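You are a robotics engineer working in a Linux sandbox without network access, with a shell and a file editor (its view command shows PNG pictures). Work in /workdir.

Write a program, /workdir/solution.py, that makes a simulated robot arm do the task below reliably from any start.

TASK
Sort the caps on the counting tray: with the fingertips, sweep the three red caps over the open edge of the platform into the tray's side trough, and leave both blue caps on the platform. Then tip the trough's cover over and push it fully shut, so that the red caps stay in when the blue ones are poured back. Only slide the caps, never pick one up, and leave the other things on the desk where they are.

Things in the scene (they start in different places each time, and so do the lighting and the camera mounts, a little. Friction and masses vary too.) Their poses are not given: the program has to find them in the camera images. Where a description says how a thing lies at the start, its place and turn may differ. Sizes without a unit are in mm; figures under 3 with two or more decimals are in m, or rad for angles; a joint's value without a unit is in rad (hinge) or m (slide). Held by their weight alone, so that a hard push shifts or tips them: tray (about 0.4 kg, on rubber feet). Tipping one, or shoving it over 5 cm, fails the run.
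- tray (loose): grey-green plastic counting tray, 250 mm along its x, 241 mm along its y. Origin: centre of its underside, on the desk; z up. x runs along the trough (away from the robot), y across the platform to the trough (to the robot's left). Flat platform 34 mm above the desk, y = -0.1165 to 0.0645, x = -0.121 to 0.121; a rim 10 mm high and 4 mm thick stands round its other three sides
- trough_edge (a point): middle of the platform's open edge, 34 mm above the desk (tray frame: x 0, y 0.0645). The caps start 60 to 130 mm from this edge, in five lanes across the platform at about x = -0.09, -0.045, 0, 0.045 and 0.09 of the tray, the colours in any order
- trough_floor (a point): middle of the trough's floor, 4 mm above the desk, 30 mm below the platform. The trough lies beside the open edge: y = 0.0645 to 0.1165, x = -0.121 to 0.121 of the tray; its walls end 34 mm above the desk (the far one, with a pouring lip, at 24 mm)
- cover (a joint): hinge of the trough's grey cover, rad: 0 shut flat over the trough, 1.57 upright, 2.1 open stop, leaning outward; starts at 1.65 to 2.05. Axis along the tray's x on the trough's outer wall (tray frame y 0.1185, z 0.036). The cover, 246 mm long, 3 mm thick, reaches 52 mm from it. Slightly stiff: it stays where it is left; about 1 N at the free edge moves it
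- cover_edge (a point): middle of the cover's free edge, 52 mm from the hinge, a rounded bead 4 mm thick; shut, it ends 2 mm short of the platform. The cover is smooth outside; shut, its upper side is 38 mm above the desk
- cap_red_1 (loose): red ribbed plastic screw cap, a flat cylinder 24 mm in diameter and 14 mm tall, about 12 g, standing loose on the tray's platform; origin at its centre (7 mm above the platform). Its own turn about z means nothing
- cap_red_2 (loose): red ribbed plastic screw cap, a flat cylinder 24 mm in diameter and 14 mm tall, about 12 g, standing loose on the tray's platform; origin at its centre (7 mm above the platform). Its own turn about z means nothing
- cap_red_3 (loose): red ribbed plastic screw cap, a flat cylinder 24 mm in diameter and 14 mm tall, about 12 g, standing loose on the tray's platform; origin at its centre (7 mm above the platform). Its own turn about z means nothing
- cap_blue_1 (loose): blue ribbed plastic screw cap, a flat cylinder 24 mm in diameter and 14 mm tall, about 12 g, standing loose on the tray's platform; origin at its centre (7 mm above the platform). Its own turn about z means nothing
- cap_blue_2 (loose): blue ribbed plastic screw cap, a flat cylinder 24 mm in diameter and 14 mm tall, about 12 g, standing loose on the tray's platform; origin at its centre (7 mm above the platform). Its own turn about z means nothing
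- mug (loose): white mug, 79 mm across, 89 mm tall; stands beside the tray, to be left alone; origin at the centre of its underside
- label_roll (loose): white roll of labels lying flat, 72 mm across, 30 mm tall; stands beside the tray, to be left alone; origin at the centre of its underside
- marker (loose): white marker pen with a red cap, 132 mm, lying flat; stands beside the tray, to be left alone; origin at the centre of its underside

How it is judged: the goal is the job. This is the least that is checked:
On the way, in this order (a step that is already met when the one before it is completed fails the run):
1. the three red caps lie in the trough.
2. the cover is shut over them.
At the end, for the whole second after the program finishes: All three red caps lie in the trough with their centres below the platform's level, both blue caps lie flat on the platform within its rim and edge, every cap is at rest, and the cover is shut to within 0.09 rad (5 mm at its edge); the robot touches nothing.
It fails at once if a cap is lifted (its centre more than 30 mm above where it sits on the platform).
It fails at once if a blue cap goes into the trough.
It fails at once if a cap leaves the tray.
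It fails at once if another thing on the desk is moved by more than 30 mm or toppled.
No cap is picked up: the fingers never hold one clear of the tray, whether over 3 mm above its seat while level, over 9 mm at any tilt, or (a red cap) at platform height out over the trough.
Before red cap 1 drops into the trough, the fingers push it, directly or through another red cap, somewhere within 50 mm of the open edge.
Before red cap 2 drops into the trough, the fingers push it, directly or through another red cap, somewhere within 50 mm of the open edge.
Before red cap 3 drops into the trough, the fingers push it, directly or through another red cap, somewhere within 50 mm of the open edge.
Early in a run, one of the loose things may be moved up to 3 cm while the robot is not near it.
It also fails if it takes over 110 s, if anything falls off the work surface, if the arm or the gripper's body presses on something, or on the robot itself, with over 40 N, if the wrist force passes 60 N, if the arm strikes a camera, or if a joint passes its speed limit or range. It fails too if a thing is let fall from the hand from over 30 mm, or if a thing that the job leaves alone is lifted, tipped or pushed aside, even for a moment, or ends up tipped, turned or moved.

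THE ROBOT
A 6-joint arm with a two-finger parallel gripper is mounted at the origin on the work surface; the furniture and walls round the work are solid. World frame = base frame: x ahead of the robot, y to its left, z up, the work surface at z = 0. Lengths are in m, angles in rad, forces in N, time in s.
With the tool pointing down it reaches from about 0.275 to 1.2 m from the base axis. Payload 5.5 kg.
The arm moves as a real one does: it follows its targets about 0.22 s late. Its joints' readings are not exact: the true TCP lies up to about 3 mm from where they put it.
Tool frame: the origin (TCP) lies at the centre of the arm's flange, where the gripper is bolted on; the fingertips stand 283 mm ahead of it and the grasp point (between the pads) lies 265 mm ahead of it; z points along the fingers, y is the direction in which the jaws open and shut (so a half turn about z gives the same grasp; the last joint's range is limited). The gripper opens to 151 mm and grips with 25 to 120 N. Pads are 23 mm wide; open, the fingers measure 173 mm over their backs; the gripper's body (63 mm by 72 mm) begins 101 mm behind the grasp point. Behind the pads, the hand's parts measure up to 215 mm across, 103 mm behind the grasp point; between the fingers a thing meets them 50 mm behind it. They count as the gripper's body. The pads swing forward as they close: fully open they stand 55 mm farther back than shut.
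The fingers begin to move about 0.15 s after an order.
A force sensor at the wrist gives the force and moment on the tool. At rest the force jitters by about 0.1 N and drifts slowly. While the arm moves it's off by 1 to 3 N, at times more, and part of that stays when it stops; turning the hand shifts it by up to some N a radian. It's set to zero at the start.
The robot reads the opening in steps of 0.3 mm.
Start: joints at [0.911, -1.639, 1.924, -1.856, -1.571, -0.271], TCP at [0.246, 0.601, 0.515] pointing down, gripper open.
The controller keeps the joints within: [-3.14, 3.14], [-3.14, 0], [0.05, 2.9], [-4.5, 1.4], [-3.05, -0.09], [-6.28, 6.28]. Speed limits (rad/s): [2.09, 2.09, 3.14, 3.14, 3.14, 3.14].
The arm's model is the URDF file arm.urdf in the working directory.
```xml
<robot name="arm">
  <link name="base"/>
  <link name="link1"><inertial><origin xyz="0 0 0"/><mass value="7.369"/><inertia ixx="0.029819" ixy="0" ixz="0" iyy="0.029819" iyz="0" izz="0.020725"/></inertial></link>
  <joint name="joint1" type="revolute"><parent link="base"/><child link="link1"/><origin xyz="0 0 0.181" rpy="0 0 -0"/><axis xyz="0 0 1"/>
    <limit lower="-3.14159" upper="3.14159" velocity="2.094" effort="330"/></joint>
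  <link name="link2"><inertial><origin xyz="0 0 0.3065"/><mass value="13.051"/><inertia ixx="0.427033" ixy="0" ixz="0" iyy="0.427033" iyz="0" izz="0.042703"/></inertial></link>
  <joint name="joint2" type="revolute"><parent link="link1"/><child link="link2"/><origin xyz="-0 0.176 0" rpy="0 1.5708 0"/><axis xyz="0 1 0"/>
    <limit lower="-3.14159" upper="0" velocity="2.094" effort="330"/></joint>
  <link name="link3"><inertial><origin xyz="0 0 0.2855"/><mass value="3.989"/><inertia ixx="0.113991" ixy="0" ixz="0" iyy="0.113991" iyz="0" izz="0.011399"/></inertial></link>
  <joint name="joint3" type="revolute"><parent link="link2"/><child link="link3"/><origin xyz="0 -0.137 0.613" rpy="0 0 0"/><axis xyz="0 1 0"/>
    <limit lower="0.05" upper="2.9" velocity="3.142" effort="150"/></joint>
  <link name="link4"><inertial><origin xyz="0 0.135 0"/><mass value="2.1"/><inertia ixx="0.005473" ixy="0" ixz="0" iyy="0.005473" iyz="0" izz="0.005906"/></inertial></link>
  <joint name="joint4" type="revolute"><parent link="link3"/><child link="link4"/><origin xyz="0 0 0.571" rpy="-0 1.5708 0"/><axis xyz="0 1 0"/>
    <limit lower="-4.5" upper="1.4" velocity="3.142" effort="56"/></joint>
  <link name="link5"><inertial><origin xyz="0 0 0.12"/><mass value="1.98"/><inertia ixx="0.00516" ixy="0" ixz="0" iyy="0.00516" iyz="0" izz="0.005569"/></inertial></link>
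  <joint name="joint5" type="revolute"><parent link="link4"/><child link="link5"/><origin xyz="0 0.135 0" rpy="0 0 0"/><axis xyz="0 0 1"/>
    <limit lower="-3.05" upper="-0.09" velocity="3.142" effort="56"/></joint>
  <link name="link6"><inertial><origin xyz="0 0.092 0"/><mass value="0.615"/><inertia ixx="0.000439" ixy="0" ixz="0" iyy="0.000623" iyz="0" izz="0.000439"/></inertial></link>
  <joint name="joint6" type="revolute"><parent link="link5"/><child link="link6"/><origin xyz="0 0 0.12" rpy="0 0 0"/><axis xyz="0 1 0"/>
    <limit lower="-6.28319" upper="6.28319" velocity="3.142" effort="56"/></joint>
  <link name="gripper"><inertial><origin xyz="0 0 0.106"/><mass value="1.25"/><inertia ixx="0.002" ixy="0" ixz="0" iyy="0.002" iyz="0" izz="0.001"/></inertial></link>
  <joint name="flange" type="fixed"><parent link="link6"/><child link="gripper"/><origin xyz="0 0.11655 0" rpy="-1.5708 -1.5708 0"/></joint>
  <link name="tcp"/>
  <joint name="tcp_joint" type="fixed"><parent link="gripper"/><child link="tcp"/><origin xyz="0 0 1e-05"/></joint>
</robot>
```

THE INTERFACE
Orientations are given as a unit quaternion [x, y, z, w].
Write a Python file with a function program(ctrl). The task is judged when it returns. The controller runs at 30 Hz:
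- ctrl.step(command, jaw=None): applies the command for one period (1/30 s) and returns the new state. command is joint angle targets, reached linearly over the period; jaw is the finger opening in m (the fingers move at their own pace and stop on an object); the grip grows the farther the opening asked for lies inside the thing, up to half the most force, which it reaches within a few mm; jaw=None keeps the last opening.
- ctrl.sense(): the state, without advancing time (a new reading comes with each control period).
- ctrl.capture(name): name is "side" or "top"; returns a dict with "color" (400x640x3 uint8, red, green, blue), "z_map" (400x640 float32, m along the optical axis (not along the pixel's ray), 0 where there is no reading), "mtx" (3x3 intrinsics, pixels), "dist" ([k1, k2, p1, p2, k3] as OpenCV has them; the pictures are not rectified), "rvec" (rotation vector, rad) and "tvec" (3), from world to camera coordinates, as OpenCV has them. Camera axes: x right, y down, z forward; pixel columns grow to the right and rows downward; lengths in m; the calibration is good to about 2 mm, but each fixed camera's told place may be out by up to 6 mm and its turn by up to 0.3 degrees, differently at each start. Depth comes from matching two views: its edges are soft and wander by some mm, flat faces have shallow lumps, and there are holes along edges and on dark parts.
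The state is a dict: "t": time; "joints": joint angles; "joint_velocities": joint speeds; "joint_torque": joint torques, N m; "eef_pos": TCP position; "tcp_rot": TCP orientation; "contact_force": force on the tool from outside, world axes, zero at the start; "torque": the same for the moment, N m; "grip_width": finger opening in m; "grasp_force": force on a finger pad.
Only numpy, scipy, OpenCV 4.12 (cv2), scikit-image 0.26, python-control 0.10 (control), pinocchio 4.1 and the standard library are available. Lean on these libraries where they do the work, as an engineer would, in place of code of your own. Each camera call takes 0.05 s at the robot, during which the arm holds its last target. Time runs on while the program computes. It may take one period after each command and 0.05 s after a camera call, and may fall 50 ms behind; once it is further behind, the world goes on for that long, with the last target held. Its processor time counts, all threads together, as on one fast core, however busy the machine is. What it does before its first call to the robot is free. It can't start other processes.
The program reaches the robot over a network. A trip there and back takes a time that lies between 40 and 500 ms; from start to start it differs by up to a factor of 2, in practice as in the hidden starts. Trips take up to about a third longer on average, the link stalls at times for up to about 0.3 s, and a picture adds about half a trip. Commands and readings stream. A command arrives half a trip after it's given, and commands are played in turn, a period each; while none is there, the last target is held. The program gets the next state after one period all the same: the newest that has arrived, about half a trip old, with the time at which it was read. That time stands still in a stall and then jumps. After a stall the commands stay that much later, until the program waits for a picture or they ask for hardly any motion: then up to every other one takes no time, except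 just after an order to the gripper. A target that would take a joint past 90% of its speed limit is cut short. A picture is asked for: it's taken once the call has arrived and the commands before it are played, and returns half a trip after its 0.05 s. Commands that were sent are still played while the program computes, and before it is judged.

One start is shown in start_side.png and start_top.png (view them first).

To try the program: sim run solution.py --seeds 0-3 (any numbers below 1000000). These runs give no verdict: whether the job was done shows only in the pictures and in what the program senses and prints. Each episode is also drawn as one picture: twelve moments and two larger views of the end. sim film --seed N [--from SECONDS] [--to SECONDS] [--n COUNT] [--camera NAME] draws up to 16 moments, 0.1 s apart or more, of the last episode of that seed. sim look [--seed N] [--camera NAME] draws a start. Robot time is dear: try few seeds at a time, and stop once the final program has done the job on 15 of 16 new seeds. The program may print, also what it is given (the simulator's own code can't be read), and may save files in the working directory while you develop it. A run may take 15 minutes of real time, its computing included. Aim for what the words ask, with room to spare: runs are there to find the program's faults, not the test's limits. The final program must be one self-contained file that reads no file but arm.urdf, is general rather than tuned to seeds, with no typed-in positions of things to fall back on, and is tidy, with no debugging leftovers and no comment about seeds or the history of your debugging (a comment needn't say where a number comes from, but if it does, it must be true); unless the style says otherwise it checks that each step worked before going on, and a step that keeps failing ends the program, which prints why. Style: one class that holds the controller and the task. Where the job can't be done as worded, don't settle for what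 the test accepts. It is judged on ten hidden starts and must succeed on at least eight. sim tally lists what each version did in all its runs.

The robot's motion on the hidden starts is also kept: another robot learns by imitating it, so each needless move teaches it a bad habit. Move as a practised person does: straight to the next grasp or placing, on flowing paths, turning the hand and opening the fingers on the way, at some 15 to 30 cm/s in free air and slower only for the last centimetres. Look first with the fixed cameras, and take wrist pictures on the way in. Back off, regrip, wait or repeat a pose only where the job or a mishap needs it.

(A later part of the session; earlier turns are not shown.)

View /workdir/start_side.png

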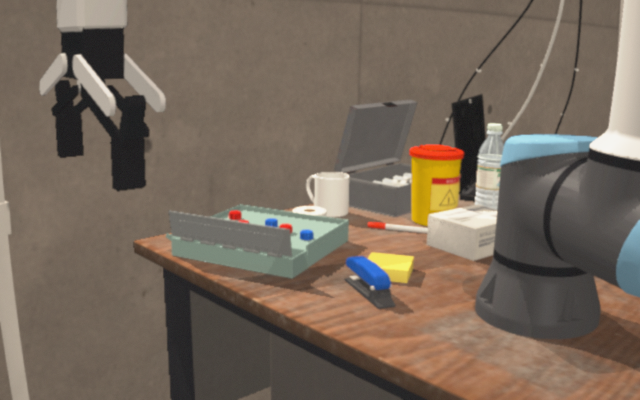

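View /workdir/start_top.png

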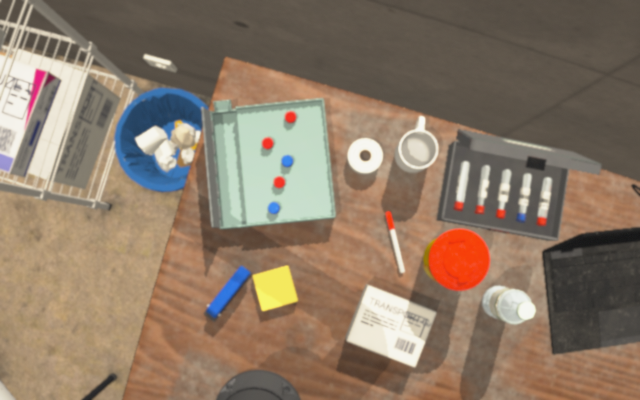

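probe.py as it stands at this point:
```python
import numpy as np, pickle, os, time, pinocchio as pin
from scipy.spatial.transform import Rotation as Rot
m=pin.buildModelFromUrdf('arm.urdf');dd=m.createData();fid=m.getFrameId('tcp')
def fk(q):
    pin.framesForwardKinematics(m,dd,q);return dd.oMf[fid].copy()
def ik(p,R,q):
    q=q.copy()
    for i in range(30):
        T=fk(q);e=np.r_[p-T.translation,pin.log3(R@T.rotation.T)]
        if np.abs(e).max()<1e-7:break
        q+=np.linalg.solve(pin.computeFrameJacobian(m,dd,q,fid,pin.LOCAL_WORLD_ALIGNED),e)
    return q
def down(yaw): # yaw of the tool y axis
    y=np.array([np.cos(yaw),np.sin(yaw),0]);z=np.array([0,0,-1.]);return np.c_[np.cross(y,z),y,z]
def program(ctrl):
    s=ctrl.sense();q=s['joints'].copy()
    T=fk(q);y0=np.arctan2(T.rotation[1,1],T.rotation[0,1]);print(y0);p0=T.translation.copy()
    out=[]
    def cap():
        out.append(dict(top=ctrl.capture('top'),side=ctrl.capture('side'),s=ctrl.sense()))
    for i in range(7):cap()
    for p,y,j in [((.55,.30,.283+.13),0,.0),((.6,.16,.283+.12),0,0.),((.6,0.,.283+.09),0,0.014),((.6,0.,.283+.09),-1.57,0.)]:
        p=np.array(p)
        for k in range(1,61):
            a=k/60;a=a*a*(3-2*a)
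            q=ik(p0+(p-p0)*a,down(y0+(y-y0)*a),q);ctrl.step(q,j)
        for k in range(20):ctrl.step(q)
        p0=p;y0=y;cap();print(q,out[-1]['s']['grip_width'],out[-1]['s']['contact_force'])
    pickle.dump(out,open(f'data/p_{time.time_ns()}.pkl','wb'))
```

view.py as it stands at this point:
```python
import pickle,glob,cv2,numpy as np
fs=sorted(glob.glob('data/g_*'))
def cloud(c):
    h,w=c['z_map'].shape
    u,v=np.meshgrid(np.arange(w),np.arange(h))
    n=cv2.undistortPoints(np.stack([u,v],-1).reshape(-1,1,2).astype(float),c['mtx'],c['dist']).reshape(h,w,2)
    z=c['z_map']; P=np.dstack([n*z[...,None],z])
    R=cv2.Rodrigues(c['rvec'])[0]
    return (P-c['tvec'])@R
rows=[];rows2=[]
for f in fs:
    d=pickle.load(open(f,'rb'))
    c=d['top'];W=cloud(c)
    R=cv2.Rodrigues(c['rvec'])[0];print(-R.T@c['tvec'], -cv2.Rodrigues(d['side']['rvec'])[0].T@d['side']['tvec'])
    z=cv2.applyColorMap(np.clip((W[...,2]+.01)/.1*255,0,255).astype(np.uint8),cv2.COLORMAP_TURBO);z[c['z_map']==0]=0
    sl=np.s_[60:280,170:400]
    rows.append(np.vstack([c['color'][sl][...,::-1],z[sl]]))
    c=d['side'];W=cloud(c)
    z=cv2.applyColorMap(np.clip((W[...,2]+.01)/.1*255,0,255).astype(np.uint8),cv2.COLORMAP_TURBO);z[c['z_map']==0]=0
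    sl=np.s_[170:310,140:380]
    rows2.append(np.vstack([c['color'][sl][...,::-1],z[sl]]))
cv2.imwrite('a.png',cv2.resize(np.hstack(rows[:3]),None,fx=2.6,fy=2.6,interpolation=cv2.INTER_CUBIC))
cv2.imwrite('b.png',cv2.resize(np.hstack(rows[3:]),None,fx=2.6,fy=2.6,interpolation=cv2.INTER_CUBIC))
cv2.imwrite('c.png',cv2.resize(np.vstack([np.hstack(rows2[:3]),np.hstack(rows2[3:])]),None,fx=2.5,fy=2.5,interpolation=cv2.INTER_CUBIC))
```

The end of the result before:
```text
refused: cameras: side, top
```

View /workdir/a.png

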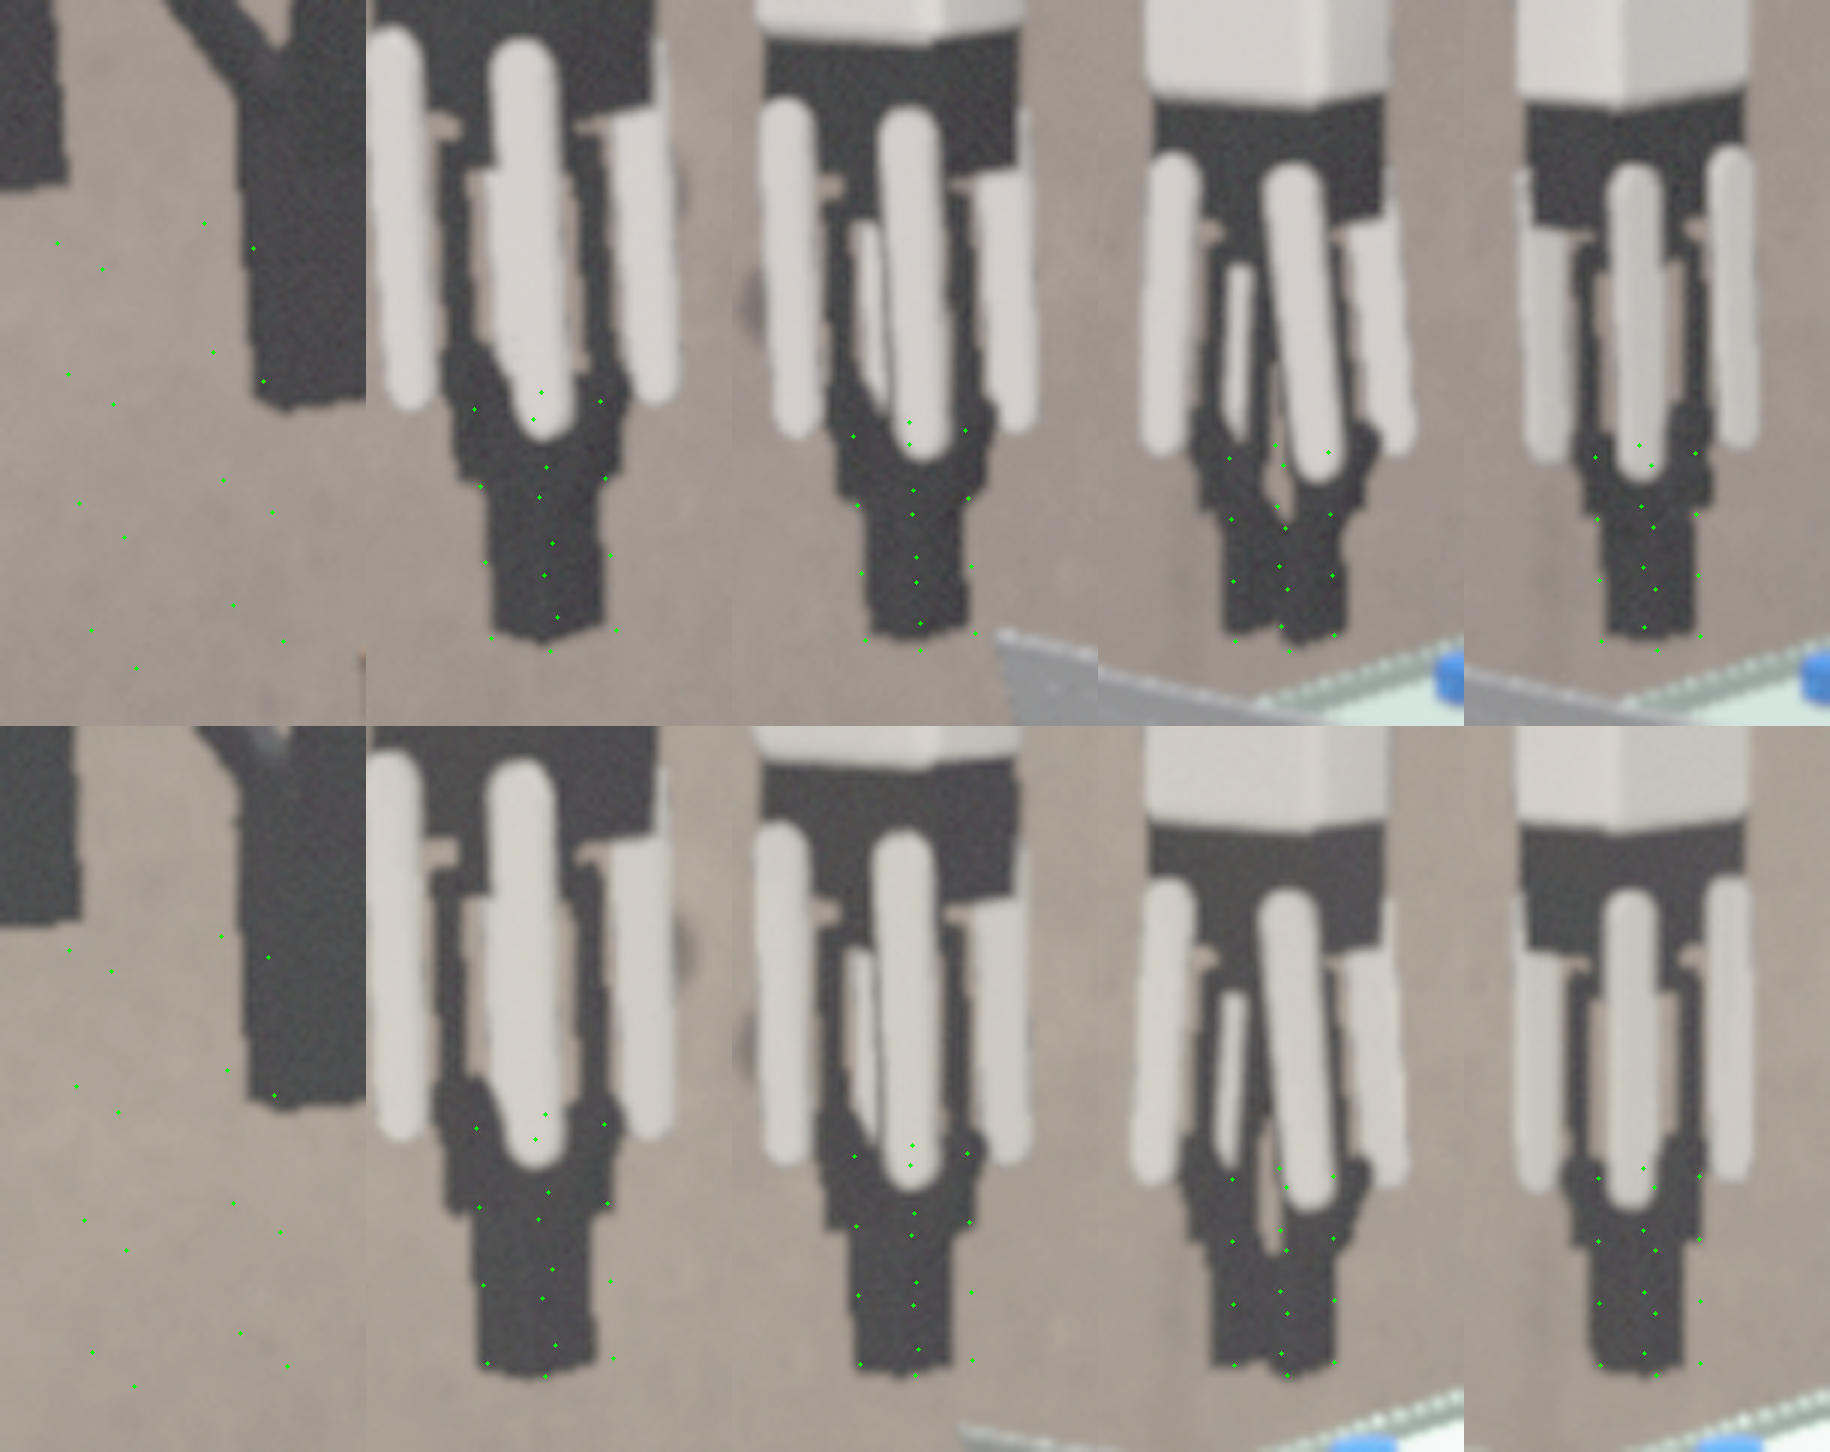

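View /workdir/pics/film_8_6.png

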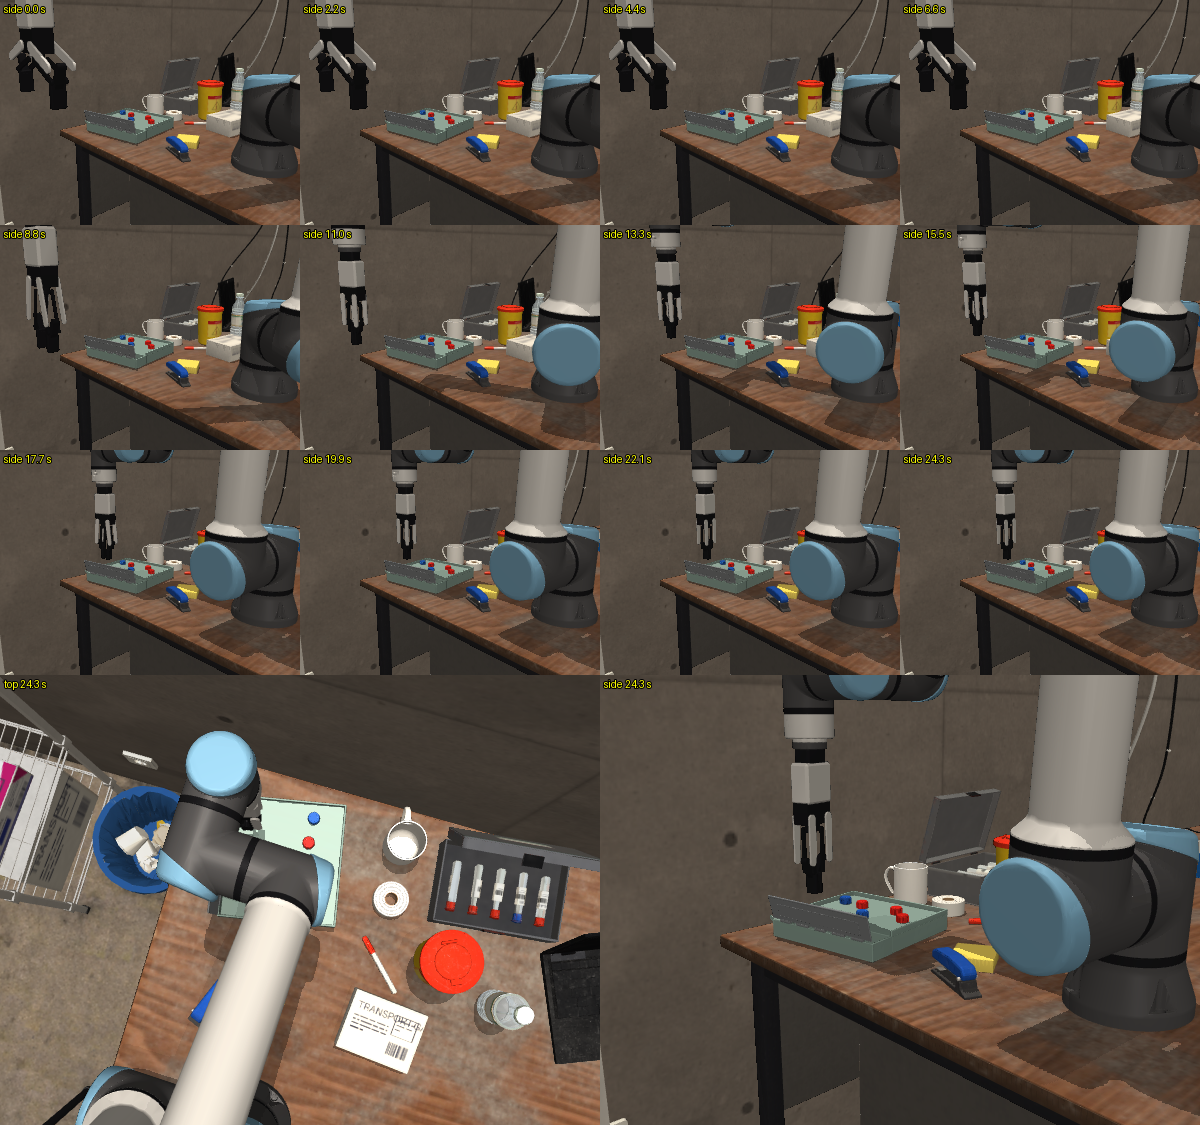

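```bash
cd /workdir; python - <<'E'
s=open('probe.py').read()
s=s[:s.index('    for i in range(7)')]+'''    cap()
    for p,y,j,n in [((.55,.30,.283+.14),0,.012,7),((.6,-.14,.283+.11),0,0.012,0)]:
        p=np.array(p)
        for k in range(1,51):
            a=k/50;a=a*a*(3-2*a)
            q=ik(p0+(p-p0)*a,down(y0+(y-y0)*a),q);ctrl.step(q,j)
        for k in range(10):ctrl.step(q)
        p0=p;y0=y;cap()
        for i in range(n):
            out.append(dict(top=ctrl.capture('top'),s=ctrl.sense()))
    for a,b in zip(out[:-2],out[1:-1]):print(round(b['s']['t'],2),(np.abs(a['top']['color'].astype(int)-b['top']['color'])[60:300,215:460].max(2)>50).sum(),end=' | ')
    pickle.dump(out,open(f'data/w_{time.time_ns()}.pkl','wb'))
'''
open('probe2.py','w').write(s)
E
sim run probe2.py --seeds 10-19 | grep -v -e peaks -e drawn -e printed
```

```text
seed 10: ran (11.27 s, 0.09 s of it while the program computed)
    -0.3887908420768689
    3.67 0 | 4.12 0 | 4.6 0 | 5.03 0 | 5.5 0 | 5.94 0 | 6.38 0 | 6.83 0 | 
seed 11: ran (14.58 s, 0.08 s of it while the program computed)
    -0.3887925861669811
    4.63 1527 | 5.34 0 | 6.04 0 | 6.74 0 | 7.42 0 | 8.13 0 | 8.82 0 | 9.52 0 | 
seed 12: ran (11.35 s, 0.05 s of it while the program computed)
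    -0.38879120219559743
    3.71 0 | 4.14 0 | 4.62 0 | 5.09 0 | 5.54 0 | 6.0 0 | 6.46 0 | 6.92 0 | 
seed 13: ran (14.71 s)
    -0.3887907205287778
    4.67 817 | 5.4 0 | 6.12 0 | 6.78 0 | 7.59 0 | 8.29 0 | 9.02 0 | 9.71 0 | 
seed 14: ran (12.7 s, 0.07 s of it while the program computed)
    -0.3887947906312725
    4.09 0 | 4.67 0 | 5.24 0 | 5.78 0 | 6.36 0 | 6.92 0 | 7.47 0 | 8.02 0 | 
seed 15: ran (14.18 s)
    -0.38879493235910095
    4.52 0 | 5.21 0 | 5.85 0 | 6.54 0 | 7.3 0 | 7.96 0 | 8.62 0 | 9.28 0 | 
seed 16: ran (12.35 s, 0.05 s of it while the program computed)
    -0.3887930338531295
    4.02 28 | 4.53 0 | 5.09 0 | 5.63 0 | 6.17 0 | 6.7 0 | 7.22 0 | 7.76 0 | 
seed 17: ran (11.03 s, 0.07 s of it while the program computed)
    -0.38879661991977665
    3.62 1698 | 4.04 0 | 4.46 0 | 4.91 0 | 5.34 0 | 5.79 0 | 6.22 0 | 6.65 0 | 
seed 18: ran (13.84 s)
    -0.3887911612558653
    4.44 5424 | 5.09 116 | 5.75 0 | 6.38 0 | 7.07 0 | 7.71 0 | 8.36 0 | 8.98 0 | 
seed 19: ran (12.52 s, 0.05 s of it while the program computed)
    -0.3887936948986117
    4.02 40 | 4.58 0 | 5.11 0 | 5.67 0 | 6.21 0 | 6.77 0 | 7.31 0 | 7.88 0 | 
10 run
```

```bash
cd /workdir; cat > v4.py <<'E'
import pickle,glob,cv2,numpy as np
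r=[]
for n,f in enumerate(sorted(glob.glob('data/w_*'))):
    o=pickle.load(open(f,'rb'))
    a,b,c=[o[i]['top']['color'][50:300,170:470] for i in (0,1,3)]
    r.append(np.hstack([a,cv2.absdiff(a,b),cv2.absdiff(b,c)]));print(n,o[0]['s']['t'],o[1]['s']['t'])
cv2.imwrite('a.png',np.hstack([np.vstack(r[:5]),np.vstack(r[5:])])[...,::-1])
r=[]
for n,f in enumerate(sorted(glob.glob('data/w_*'))):
    o=pickle.load(open(f,'rb'))
    r.append(np.hstack([o[-1]['top']['color'][:300,150:470],o[-1]['side']['color'][:300,100:420]]))
cv2.imwrite('b.png',np.hstack([np.vstack(r[:3]),np.vstack(r[3:6]),np.vstack(r[6:9])])[...,::-1])
E
python v4.py
```

View /workdir/a.png

View /workdir/b.png

```text
0 0.7583 3.6667
1 0.7833 3.7083
2 1.2083 4.6333
3 1.2167 4.675
4 0.975 4.0917
5 0.7333 3.6167
6 1.1333 4.5167
7 0.9167 4.0167
8 1.0833 4.4417
9 0.9333 4.0167
```

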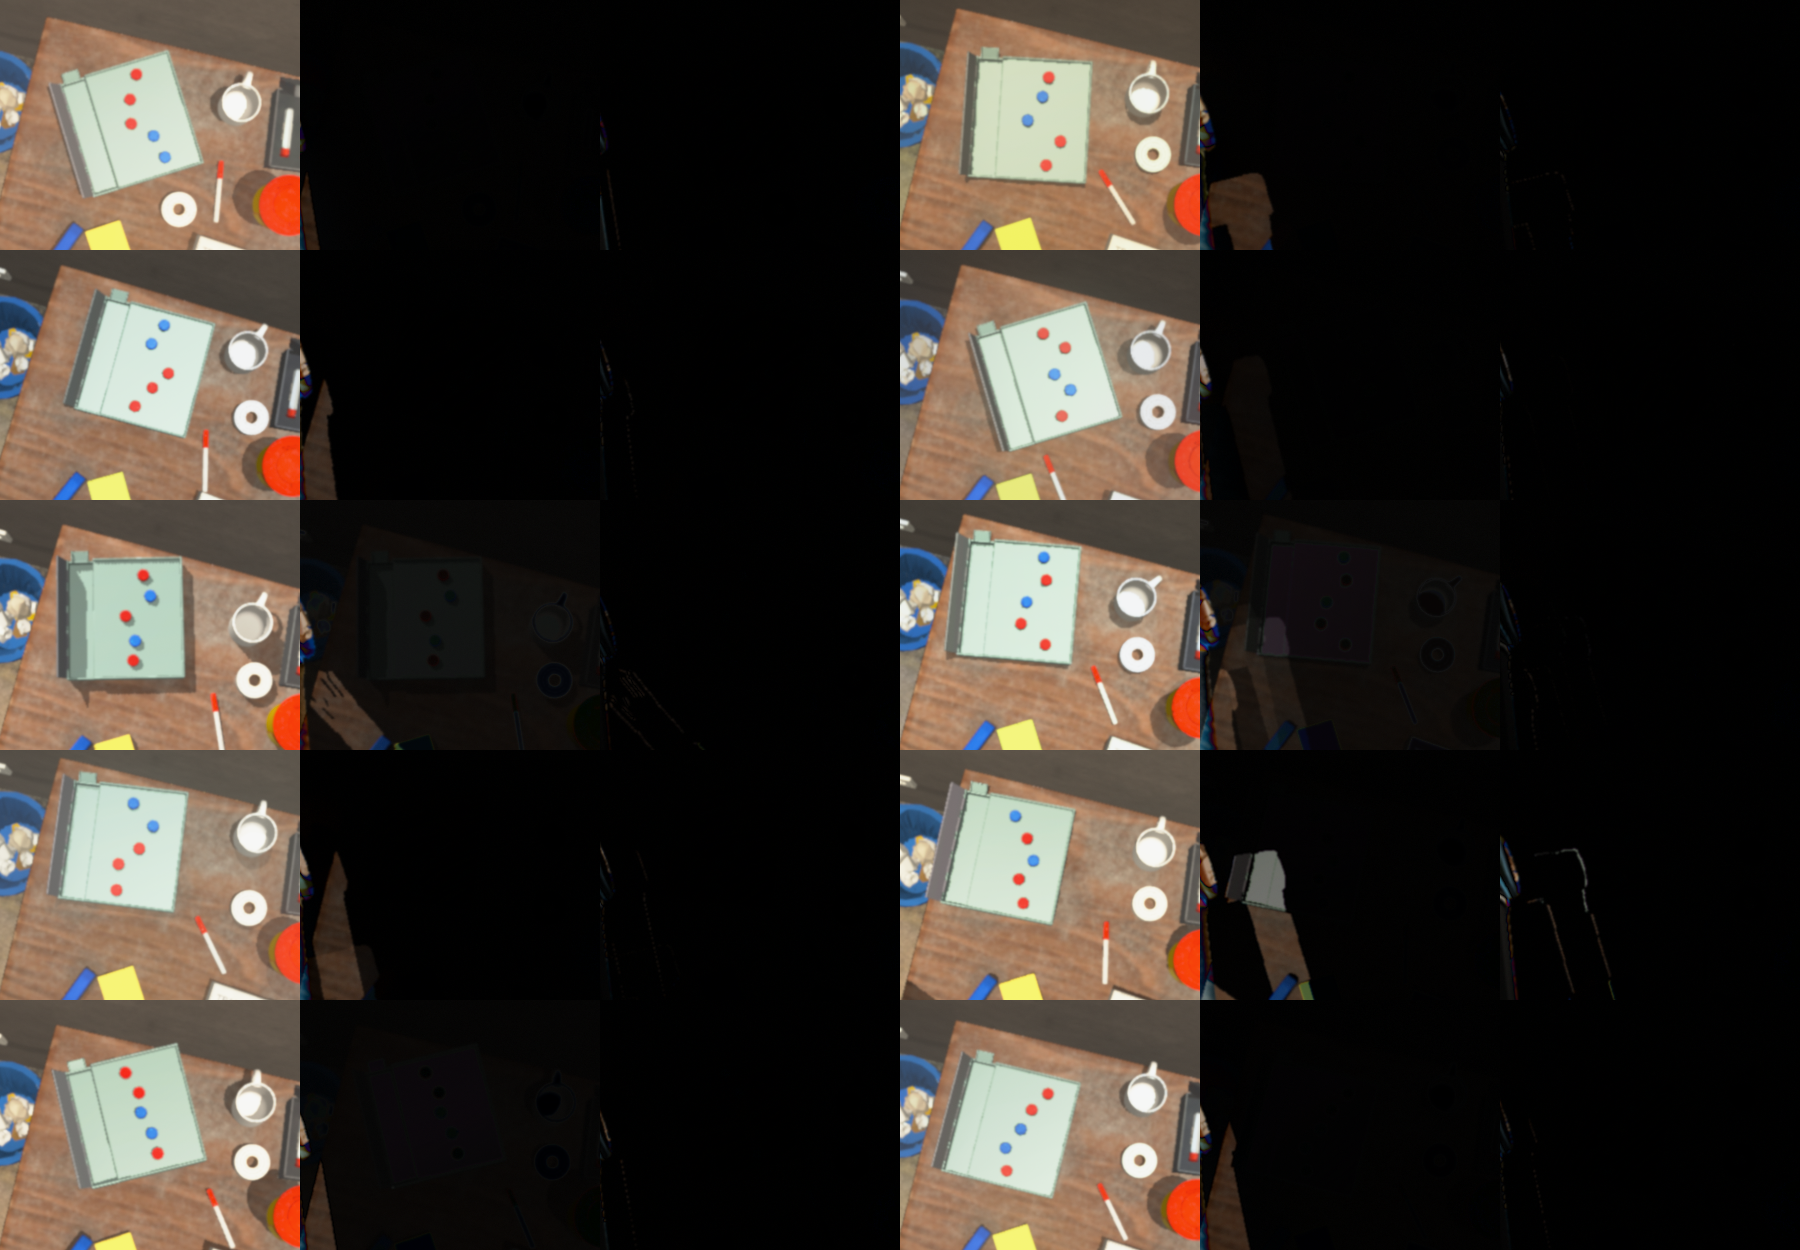

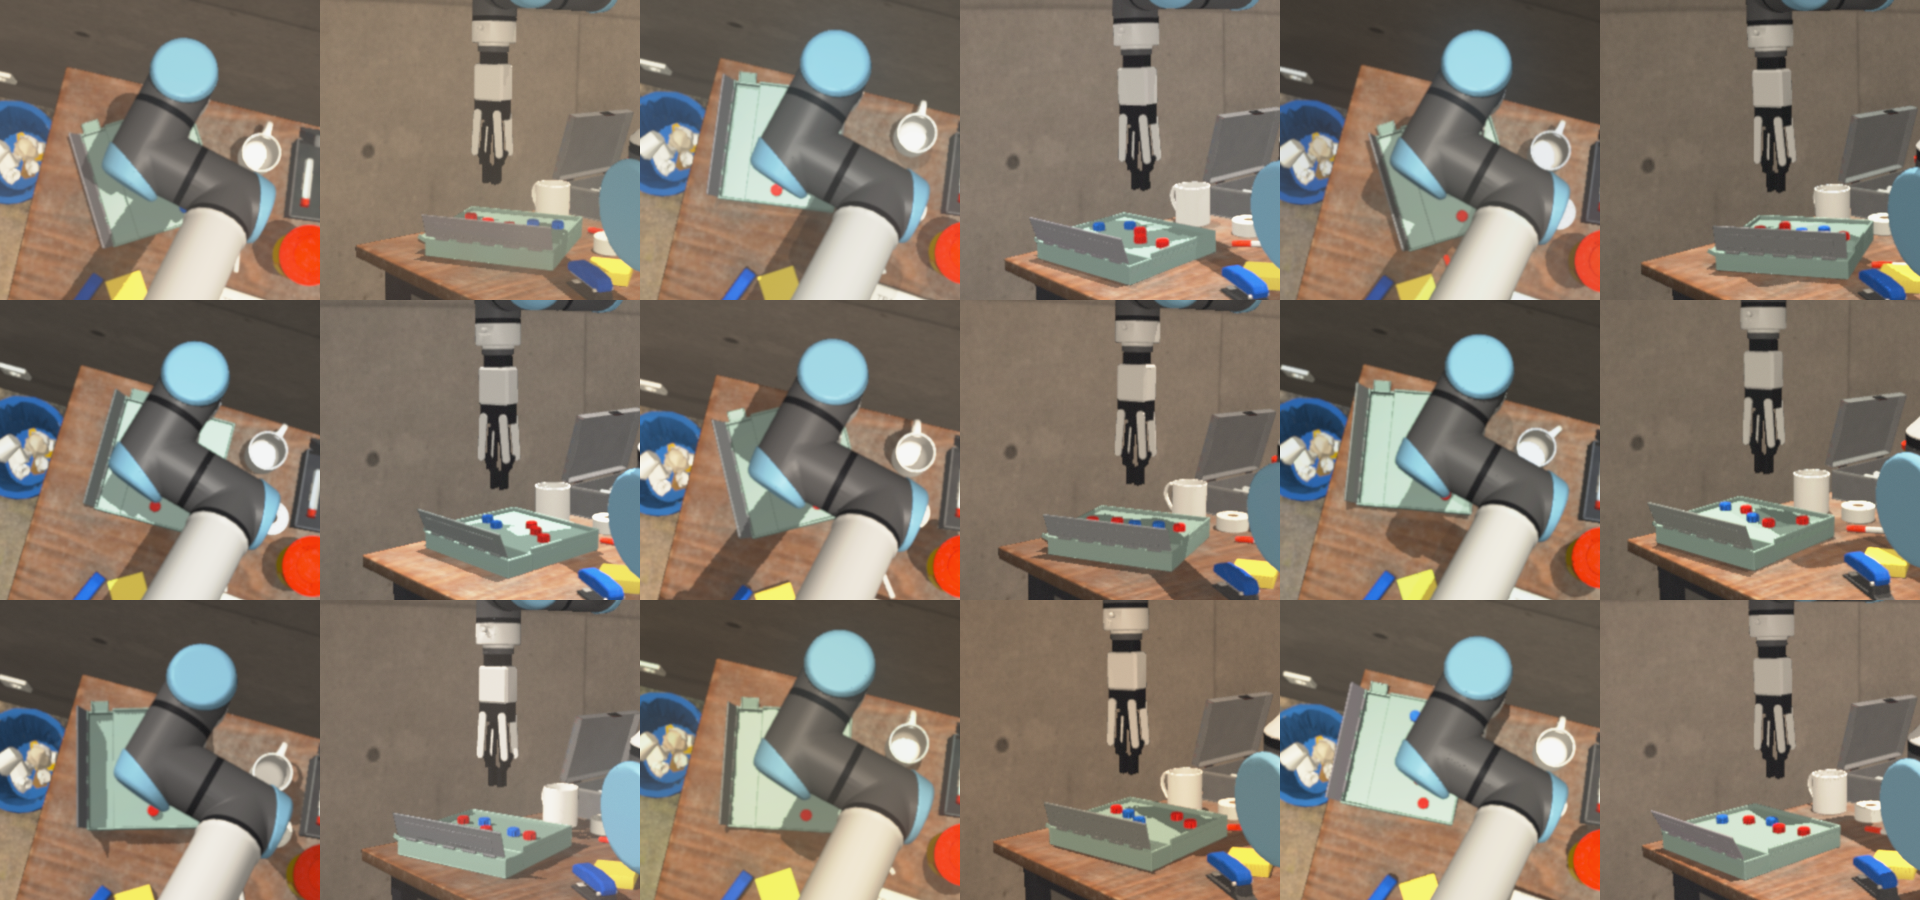

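```bash
cd /workdir; cat > v5.py <<'E'
import pickle,glob,cv2,numpy as np,pinocchio as pin
from probe import *
from view import cloud
r=[];D=[]
for n,f in enumerate(sorted(glob.glob('data/w_*'))+sorted(glob.glob('data/p_*'))):
    o=pickle.load(open(f,'rb'))
    for k in ([o[-2],o[-1]] if 'w_' in f else o[7:10]):
        c=k['top'];T=fk(k['s']['joints']);P=T.translation-T.rotation[:,2]*.17
        u=cv2.projectPoints(P[None],c['rvec'],c['tvec'],c['mtx'],c['dist'])[0][0,0]
        im=cv2.getRectSubPix(c['color'],(101,101),tuple(map(float,u)))
        W=cloud(c);z=cv2.getRectSubPix(W[...,2].astype(np.float32),(15,15),tuple(map(float,u)))
        print(n,u.round(),im[50,50],(np.median(z)-T.translation[2]).round(4))
        if k is o[-1] or 'p_' in f: r.append(cv2.resize(im,None,fx=3.5,fy=3.5,interpolation=cv2.INTER_CUBIC))
    c=o[0]['top'];W=cloud(c);col=c['color'].astype(float)
    ok=(np.abs(W[...,2])<.02)&(col[...,0]>col[...,2]*1.25)&(c['z_map']>0)
    P=W[ok];A=np.c_[P[:,0]-.4,P[:,1]+.1,np.ones(len(P))]
    w=np.ones(len(P),bool)
    for i in range(4):
        x=np.linalg.lstsq(A[w],P[w,2],rcond=None)[0];e=A@x-P[:,2];w=abs(e)<2.5*e[w].std()
    print('   plane mrad,mm',(x*1000).round(1))
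cv2.imwrite('a.png',np.vstack([np.hstack(r[i:i+4]) for i in range(0,16,4)])[...,::-1])
o=pickle.load(open(sorted(glob.glob('data/w_*'))[0],'rb'));W=cloud(o[0]['top'])
ok=(o[0]['top']['z_map']>0)&(W[...,1]>.1)&(W[...,0]>.3)&(W[...,2]>0.05)&(W[...,0]<.85);print(np.percentile(W[ok],[1,50,99],axis=0))
E
python v5.py
```

View /workdir/a.png

```text
[ 0.37018879 -0.08117566  1.39130291] [-0.22399736  0.99506639  0.39300703]
[ 0.37148726 -0.09981694  1.41060504] [-0.22438337  0.99254861  0.40799317]
[ 0.36996502 -0.09186625  1.38681916] [-0.20641505  1.00005799  0.41620959]
[ 0.35623695 -0.09939082  1.41568813] [-0.20133598  0.99500534  0.41129667]
[ 0.34657422 -0.093475    1.4134251 ] [-0.19545922  0.98986399  0.40208982]
[ 0.3721551  -0.09365952  1.3834169 ] [-0.21739793  1.00132839  0.41677168]
0 [  5. 111.] [158 211 225] 0.1665
0 [337.  66.] [161 215 227] 0.1639
   plane mrad,mm [ 0.1  4.  -5.6]
1 [17. 96.] [150 210 229] 0.1659
1 [350.  68.] [165 221 236] 0.165
   plane mrad,mm [ 3.1  2.1 -5.6]
2 [ 11. 101.] [157 210 226] 0.1689
2 [355.  67.] [147 201 221] 0.1671
   plane mrad,mm [-3.3  0.1  2.7]
3 [ 10. 106.] [150 208 226] 0.1703
3 [350.  61.] [159 216 231] 0.1697
   plane mrad,mm [ 3.  -0.   0.2]
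4 [  9. 111.] [164 218 230] 0.172
4 [351.  66.] [163 216 229] 0.1709
   plane mrad,mm [-0.1  0.   7.2]
5 [  8. 100.] [155 202 210] 0.1666
5 [355.  55.] [167 215 220] 0.1656
   plane mrad,mm [-1.2  0.5 -2.3]
6 [  9. 100.] [152 210 225] 0.1676
6 [351.  59.] [166 221 234] 0.167
   plane mrad,mm [-2.3  2.9 -1.8]
7 [18. 97.] [153 213 227] 0.1703
7 [350.  60.] [163 220 234] 0.1729
   plane mrad,mm [ 1.9 -4.9  5.6]
8 [ 22. 104.] [159 214 226] 0.1654
8 [354.  64.] [164 219 230] 0.163
   plane mrad,mm [-0.7  2.6 -3.5]
9 [ 15. 111.] [157 214 228] 0.1654
9 [347.  69.] [163 218 232] 0.1653
   plane mrad,mm [ 2.6  2.4 -3. ]
10 [15. 94.] [155 214 233] 0.1681
10 [119.  59.] [159 218 236] 0.1684
10 [241.  65.] [167 222 238] 0.1695
   plane mrad,mm [ 1.4 -2.9 -2.2]
11 [ -2. 104.] [156 214 229] 0.1702
11 [106.  63.] [157 215 230] 0.1709
11 [234.  66.] [167 224 238] 0.1696
   plane mrad,mm [5.2 0.7 1.9]
[[0.79334405 0.10155406 0.05283481]
 [0.82120241 0.19553868 0.17272259]
 [0.84939712 0.48264127 0.30477992]]
```

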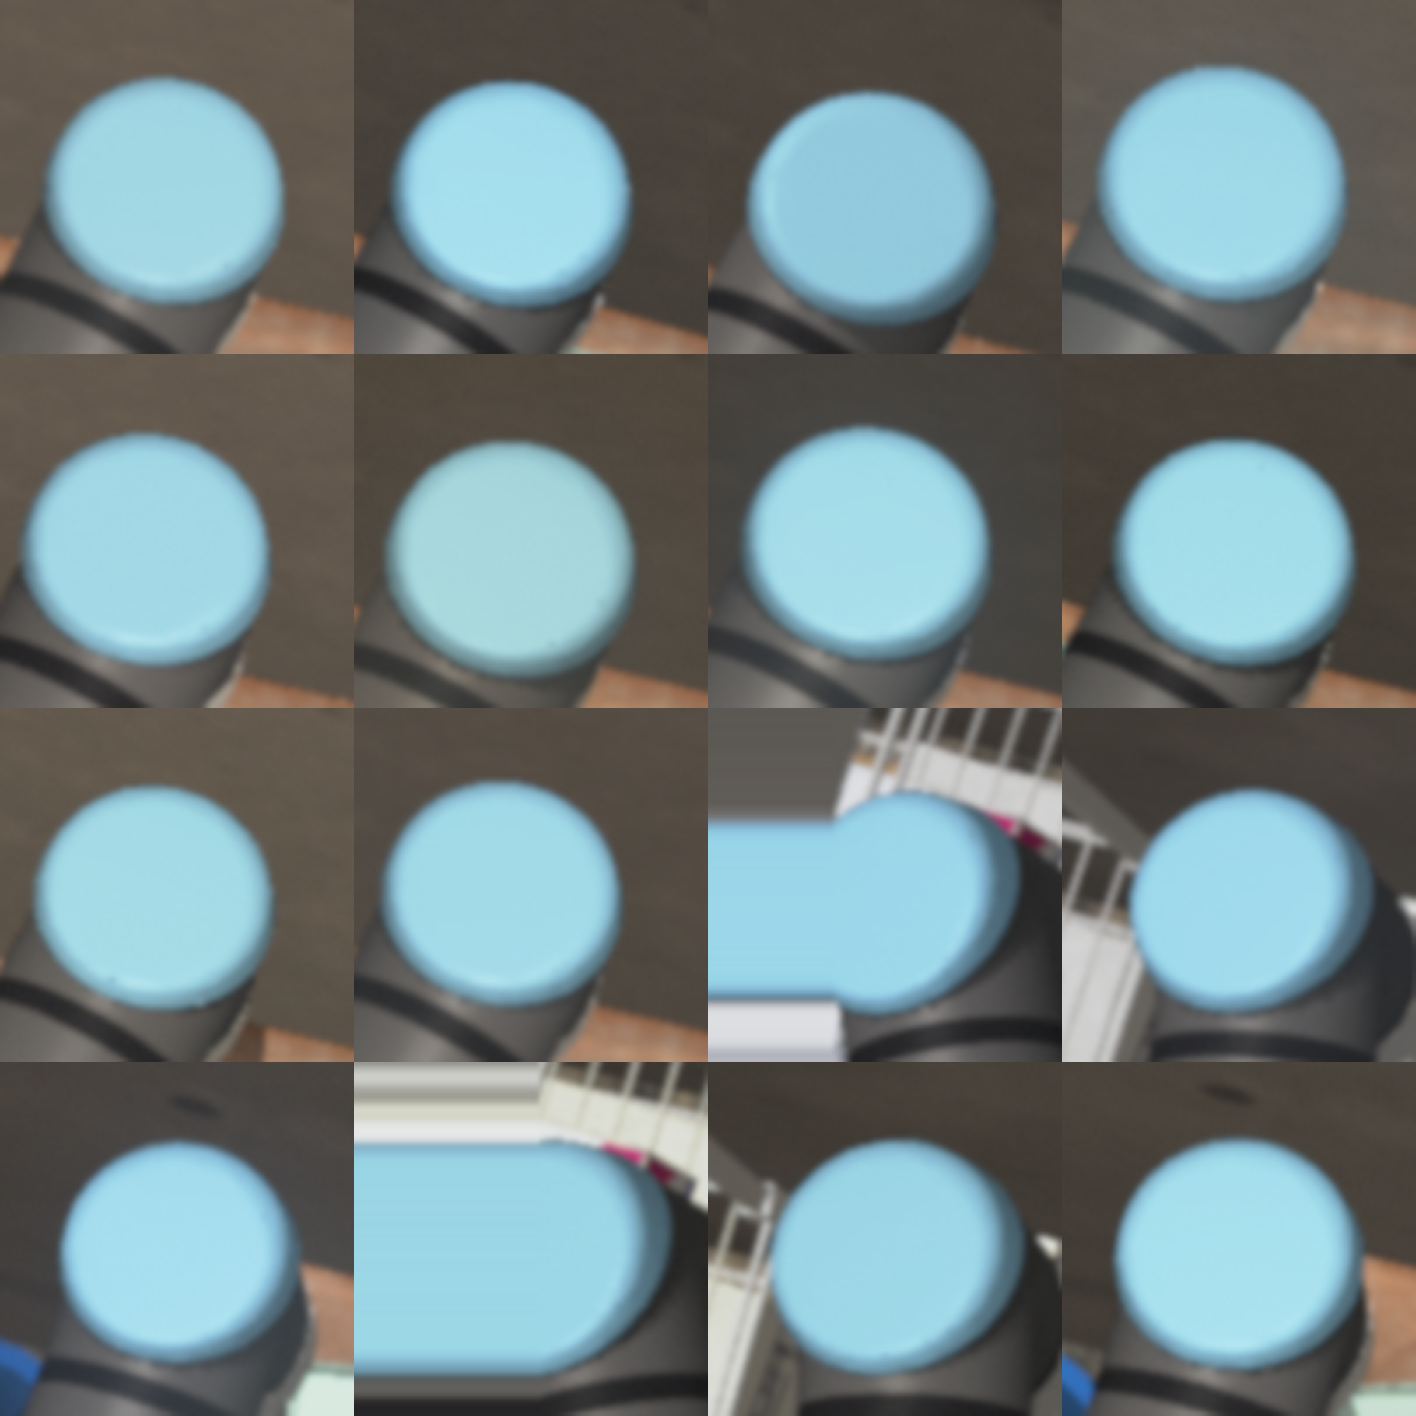

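```bash
cd /workdir; sed -i 's/^rows=\[\];rows2=\[\]/if __name__!="__main__": fs=[]\nrows=[];rows2=[]/; s/^cv2.imwrite/if fs: cv2.imwrite/' view.py; cat > v6.py <<'E'
import pickle,glob,cv2,numpy as np,pinocchio as pin
from probe import *
from view import cloud
from scipy.optimize import least_squares
from skimage.measure import find_contours
def plane(c):
    W=cloud(c);col=c['color'].astype(float)
    ok=(np.abs(W[...,2])<.02)&(col[...,0]>col[...,2]*1.25)&(c['z_map']>0)
    P=W[ok];A=np.c_[P[:,0]-.4,P[:,1]+.1,np.ones(len(P))]
    w=np.ones(len(P),bool)
    for i in range(4):
        x=np.linalg.lstsq(A[w],P[w,2],rcond=None)[0];e=A@x-P[:,2];w=abs(e)<2.5*e[w].std()
    return x
def toplane(c,uv,z,dR=np.eye(3),dz=0):
    R=cv2.Rodrigues(c['rvec'])[0];o=-R.T@c['tvec']+[0,0,dz]
    n=cv2.undistortPoints(uv.reshape(-1,1,2).astype(float),c['mtx'],c['dist'])[:,0]
    d=np.c_[n,np.ones(len(n))]@R@dR.T
    return (o+d*((z-o[2])/d[:,2])[:,None])[:,:2]
res=[]
for n,f in enumerate(sorted(glob.glob('data/w_*'))+sorted(glob.glob('data/p_*'))):
    o=pickle.load(open(f,'rb'));x=plane(o[0]['top'])
    dR=pin.exp3(np.array([-x[1],x[0],0]))
    for k in ([o[-2],o[-1]] if 'w_' in f else o[7:10]):
        c=k['top'];T=fk(k['s']['joints']);P=T.translation-T.rotation[:,2]*.16
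        col=c['color'].astype(float);sc=(col[...,2]-col[...,0])/(col.sum(2)+60)
        u=cv2.projectPoints(P[None],c['rvec'],c['tvec'],c['mtx'],c['dist'])[0][0,0]
        pts=np.vstack(find_contours(sc,.06))[:,::-1];pts=pts[np.linalg.norm(pts-u,axis=1)<48]
        row=[]
        for a in (np.eye(3),dR):
            xy=toplane(c,pts,P[2],a,0 if a is not dR else -x[2])
            r=least_squares(lambda p:np.linalg.norm(xy-p[:2],axis=1)-p[2],[*P[:2],.045],loss='cauchy',f_scale=.001)
            row+=list((r.x-[*P[:2],0])*1000)
        print(n,P.round(2),np.round(row,1),np.median(abs(r.fun)).round(4))
        if k is o[-1]:res.append(row)
    c=o[0]['top'];W=cloud(c);ok=(c['z_map']>0)&(W[...,2]>.05)&(W[...,0]>.7)&(abs(W[...,1])<.25)
    Q=W[ok];print('    wall',np.linalg.lstsq(np.c_[Q[:,1:],np.ones(len(Q))],Q[:,0],rcond=None)[0].round(3))
print(np.mean(res,0),np.std(res,0))
E
python v6.py
```

```text
0 [0.55 0.3  0.58] [-0.5 -7.1 42.3  0.4 -8.6 42.5] 0.0011
0 [ 0.6  -0.14  0.55] [-3.   4.2 45.  -1.5  0.4 45.4] 0.0004
    wall [0.274 0.007 0.766]
1 [0.55 0.3  0.58] [-2.6 -1.1 44.5 -4.2 -0.9 44.6] 0.0017
1 [ 0.6  -0.14  0.55] [-4.3  6.4 45.8 -5.6  4.4 46. ] 0.0004
    wall [ 0.271 -0.002  0.768]
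2 [0.55 0.3  0.58] [-8.8 -6.3 43.4 -6.7 -7.4 43.3] 0.0015
2 [ 0.6  -0.14  0.55] [-9.   4.  45.4 -6.8  4.  45.3] 0.0004
    wall [0.266 0.004 0.758]
3 [0.55 0.3  0.58] [ 1.6 -3.2 43.3 -1.  -3.6 43.2] 0.0011
3 [ 0.6  -0.14  0.55] [-0.   5.6 45.8 -2.8  5.6 45.8] 0.0004
    wall [ 0.269 -0.     0.77 ]
4 [0.55 0.3  0.58] [-4.8  0.6 42.4 -6.5 -3.  42. ] 0.0012
4 [ 0.6  -0.14  0.55] [-4.1 11.  45.2 -6.2 11.3 44.8] 0.0004
    wall [0.256 0.003 0.76 ]
5 [0.55 0.3  0.58] [-6.4 -3.6 42.2 -5.  -2.8 42.3] 0.0011
5 [ 0.6  -0.14  0.55] [-7.7  6.7 44.6 -6.   6.2 44.7] 0.0004
    wall [ 0.259 -0.008  0.762]
6 [0.55 0.3  0.58] [-0.9 -4.4 42.7  1.2 -6.1 42.8] 0.0012
6 [ 0.6  -0.14  0.55] [-1.9  6.3 45.8  0.7  3.8 45.9] 0.0004
    wall [0.267 0.003 0.765]
7 [0.55 0.3  0.58] [-7.2 -4.4 45.  -9.8 -2.2 44.8] 0.0015
7 [ 0.6  -0.14  0.55] [-5.6  1.1 45.8 -9.1  5.6 45.5] 0.0004
    wall [ 0.269 -0.002  0.764]
8 [0.55 0.3  0.58] [-2.5  0.7 44.2 -1.3 -0.2 44.3] 0.0015
8 [ 0.6  -0.14  0.55] [-2.3  8.2 44.9 -0.6  5.9 45.1] 0.0004
    wall [0.267 0.004 0.766]
9 [0.55 0.3  0.58] [-0.8  0.1 43.3 -2.5 -1.1 43.3] 0.0013
9 [ 0.6  -0.14  0.55] [-0.7 10.7 45.3 -2.2  8.6 45.5] 0.0004
    wall [ 0.264 -0.001  0.768]
10 [0.55 0.3  0.57] [-4.  -3.3 44.8 -4.5  0.6 44.9] 0.0016
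10 [0.6  0.16 0.56] [-3.6  0.3 46.1 -4.1  3.7 46.2] 0.0007
10 [ 0.6  -0.    0.53] [-3.2  1.1 46.5 -3.8  3.9 46.6] 0.0006
    wall [ 0.271 -0.002  0.769]
11 [0.55 0.3  0.57] [ -3.2  -8.1  41.8  -8.  -10.1  41.6] 0.0012
11 [0.6  0.16 0.56] [-4.4  0.5 46.  -9.6 -1.  45.8] 0.0007
11 [ 0.6  -0.    0.53] [-3.6  1.8 45.9 -8.9  0.9 45.7] 0.0005
    wall [0.26  0.003 0.765]
[-3.86297151  6.42380553 45.36648787 -4.00297093  5.57214059 45.39599382] [2.76177105 2.87739962 0.42229518 2.99999983 2.75508206 0.4200034 ]
```

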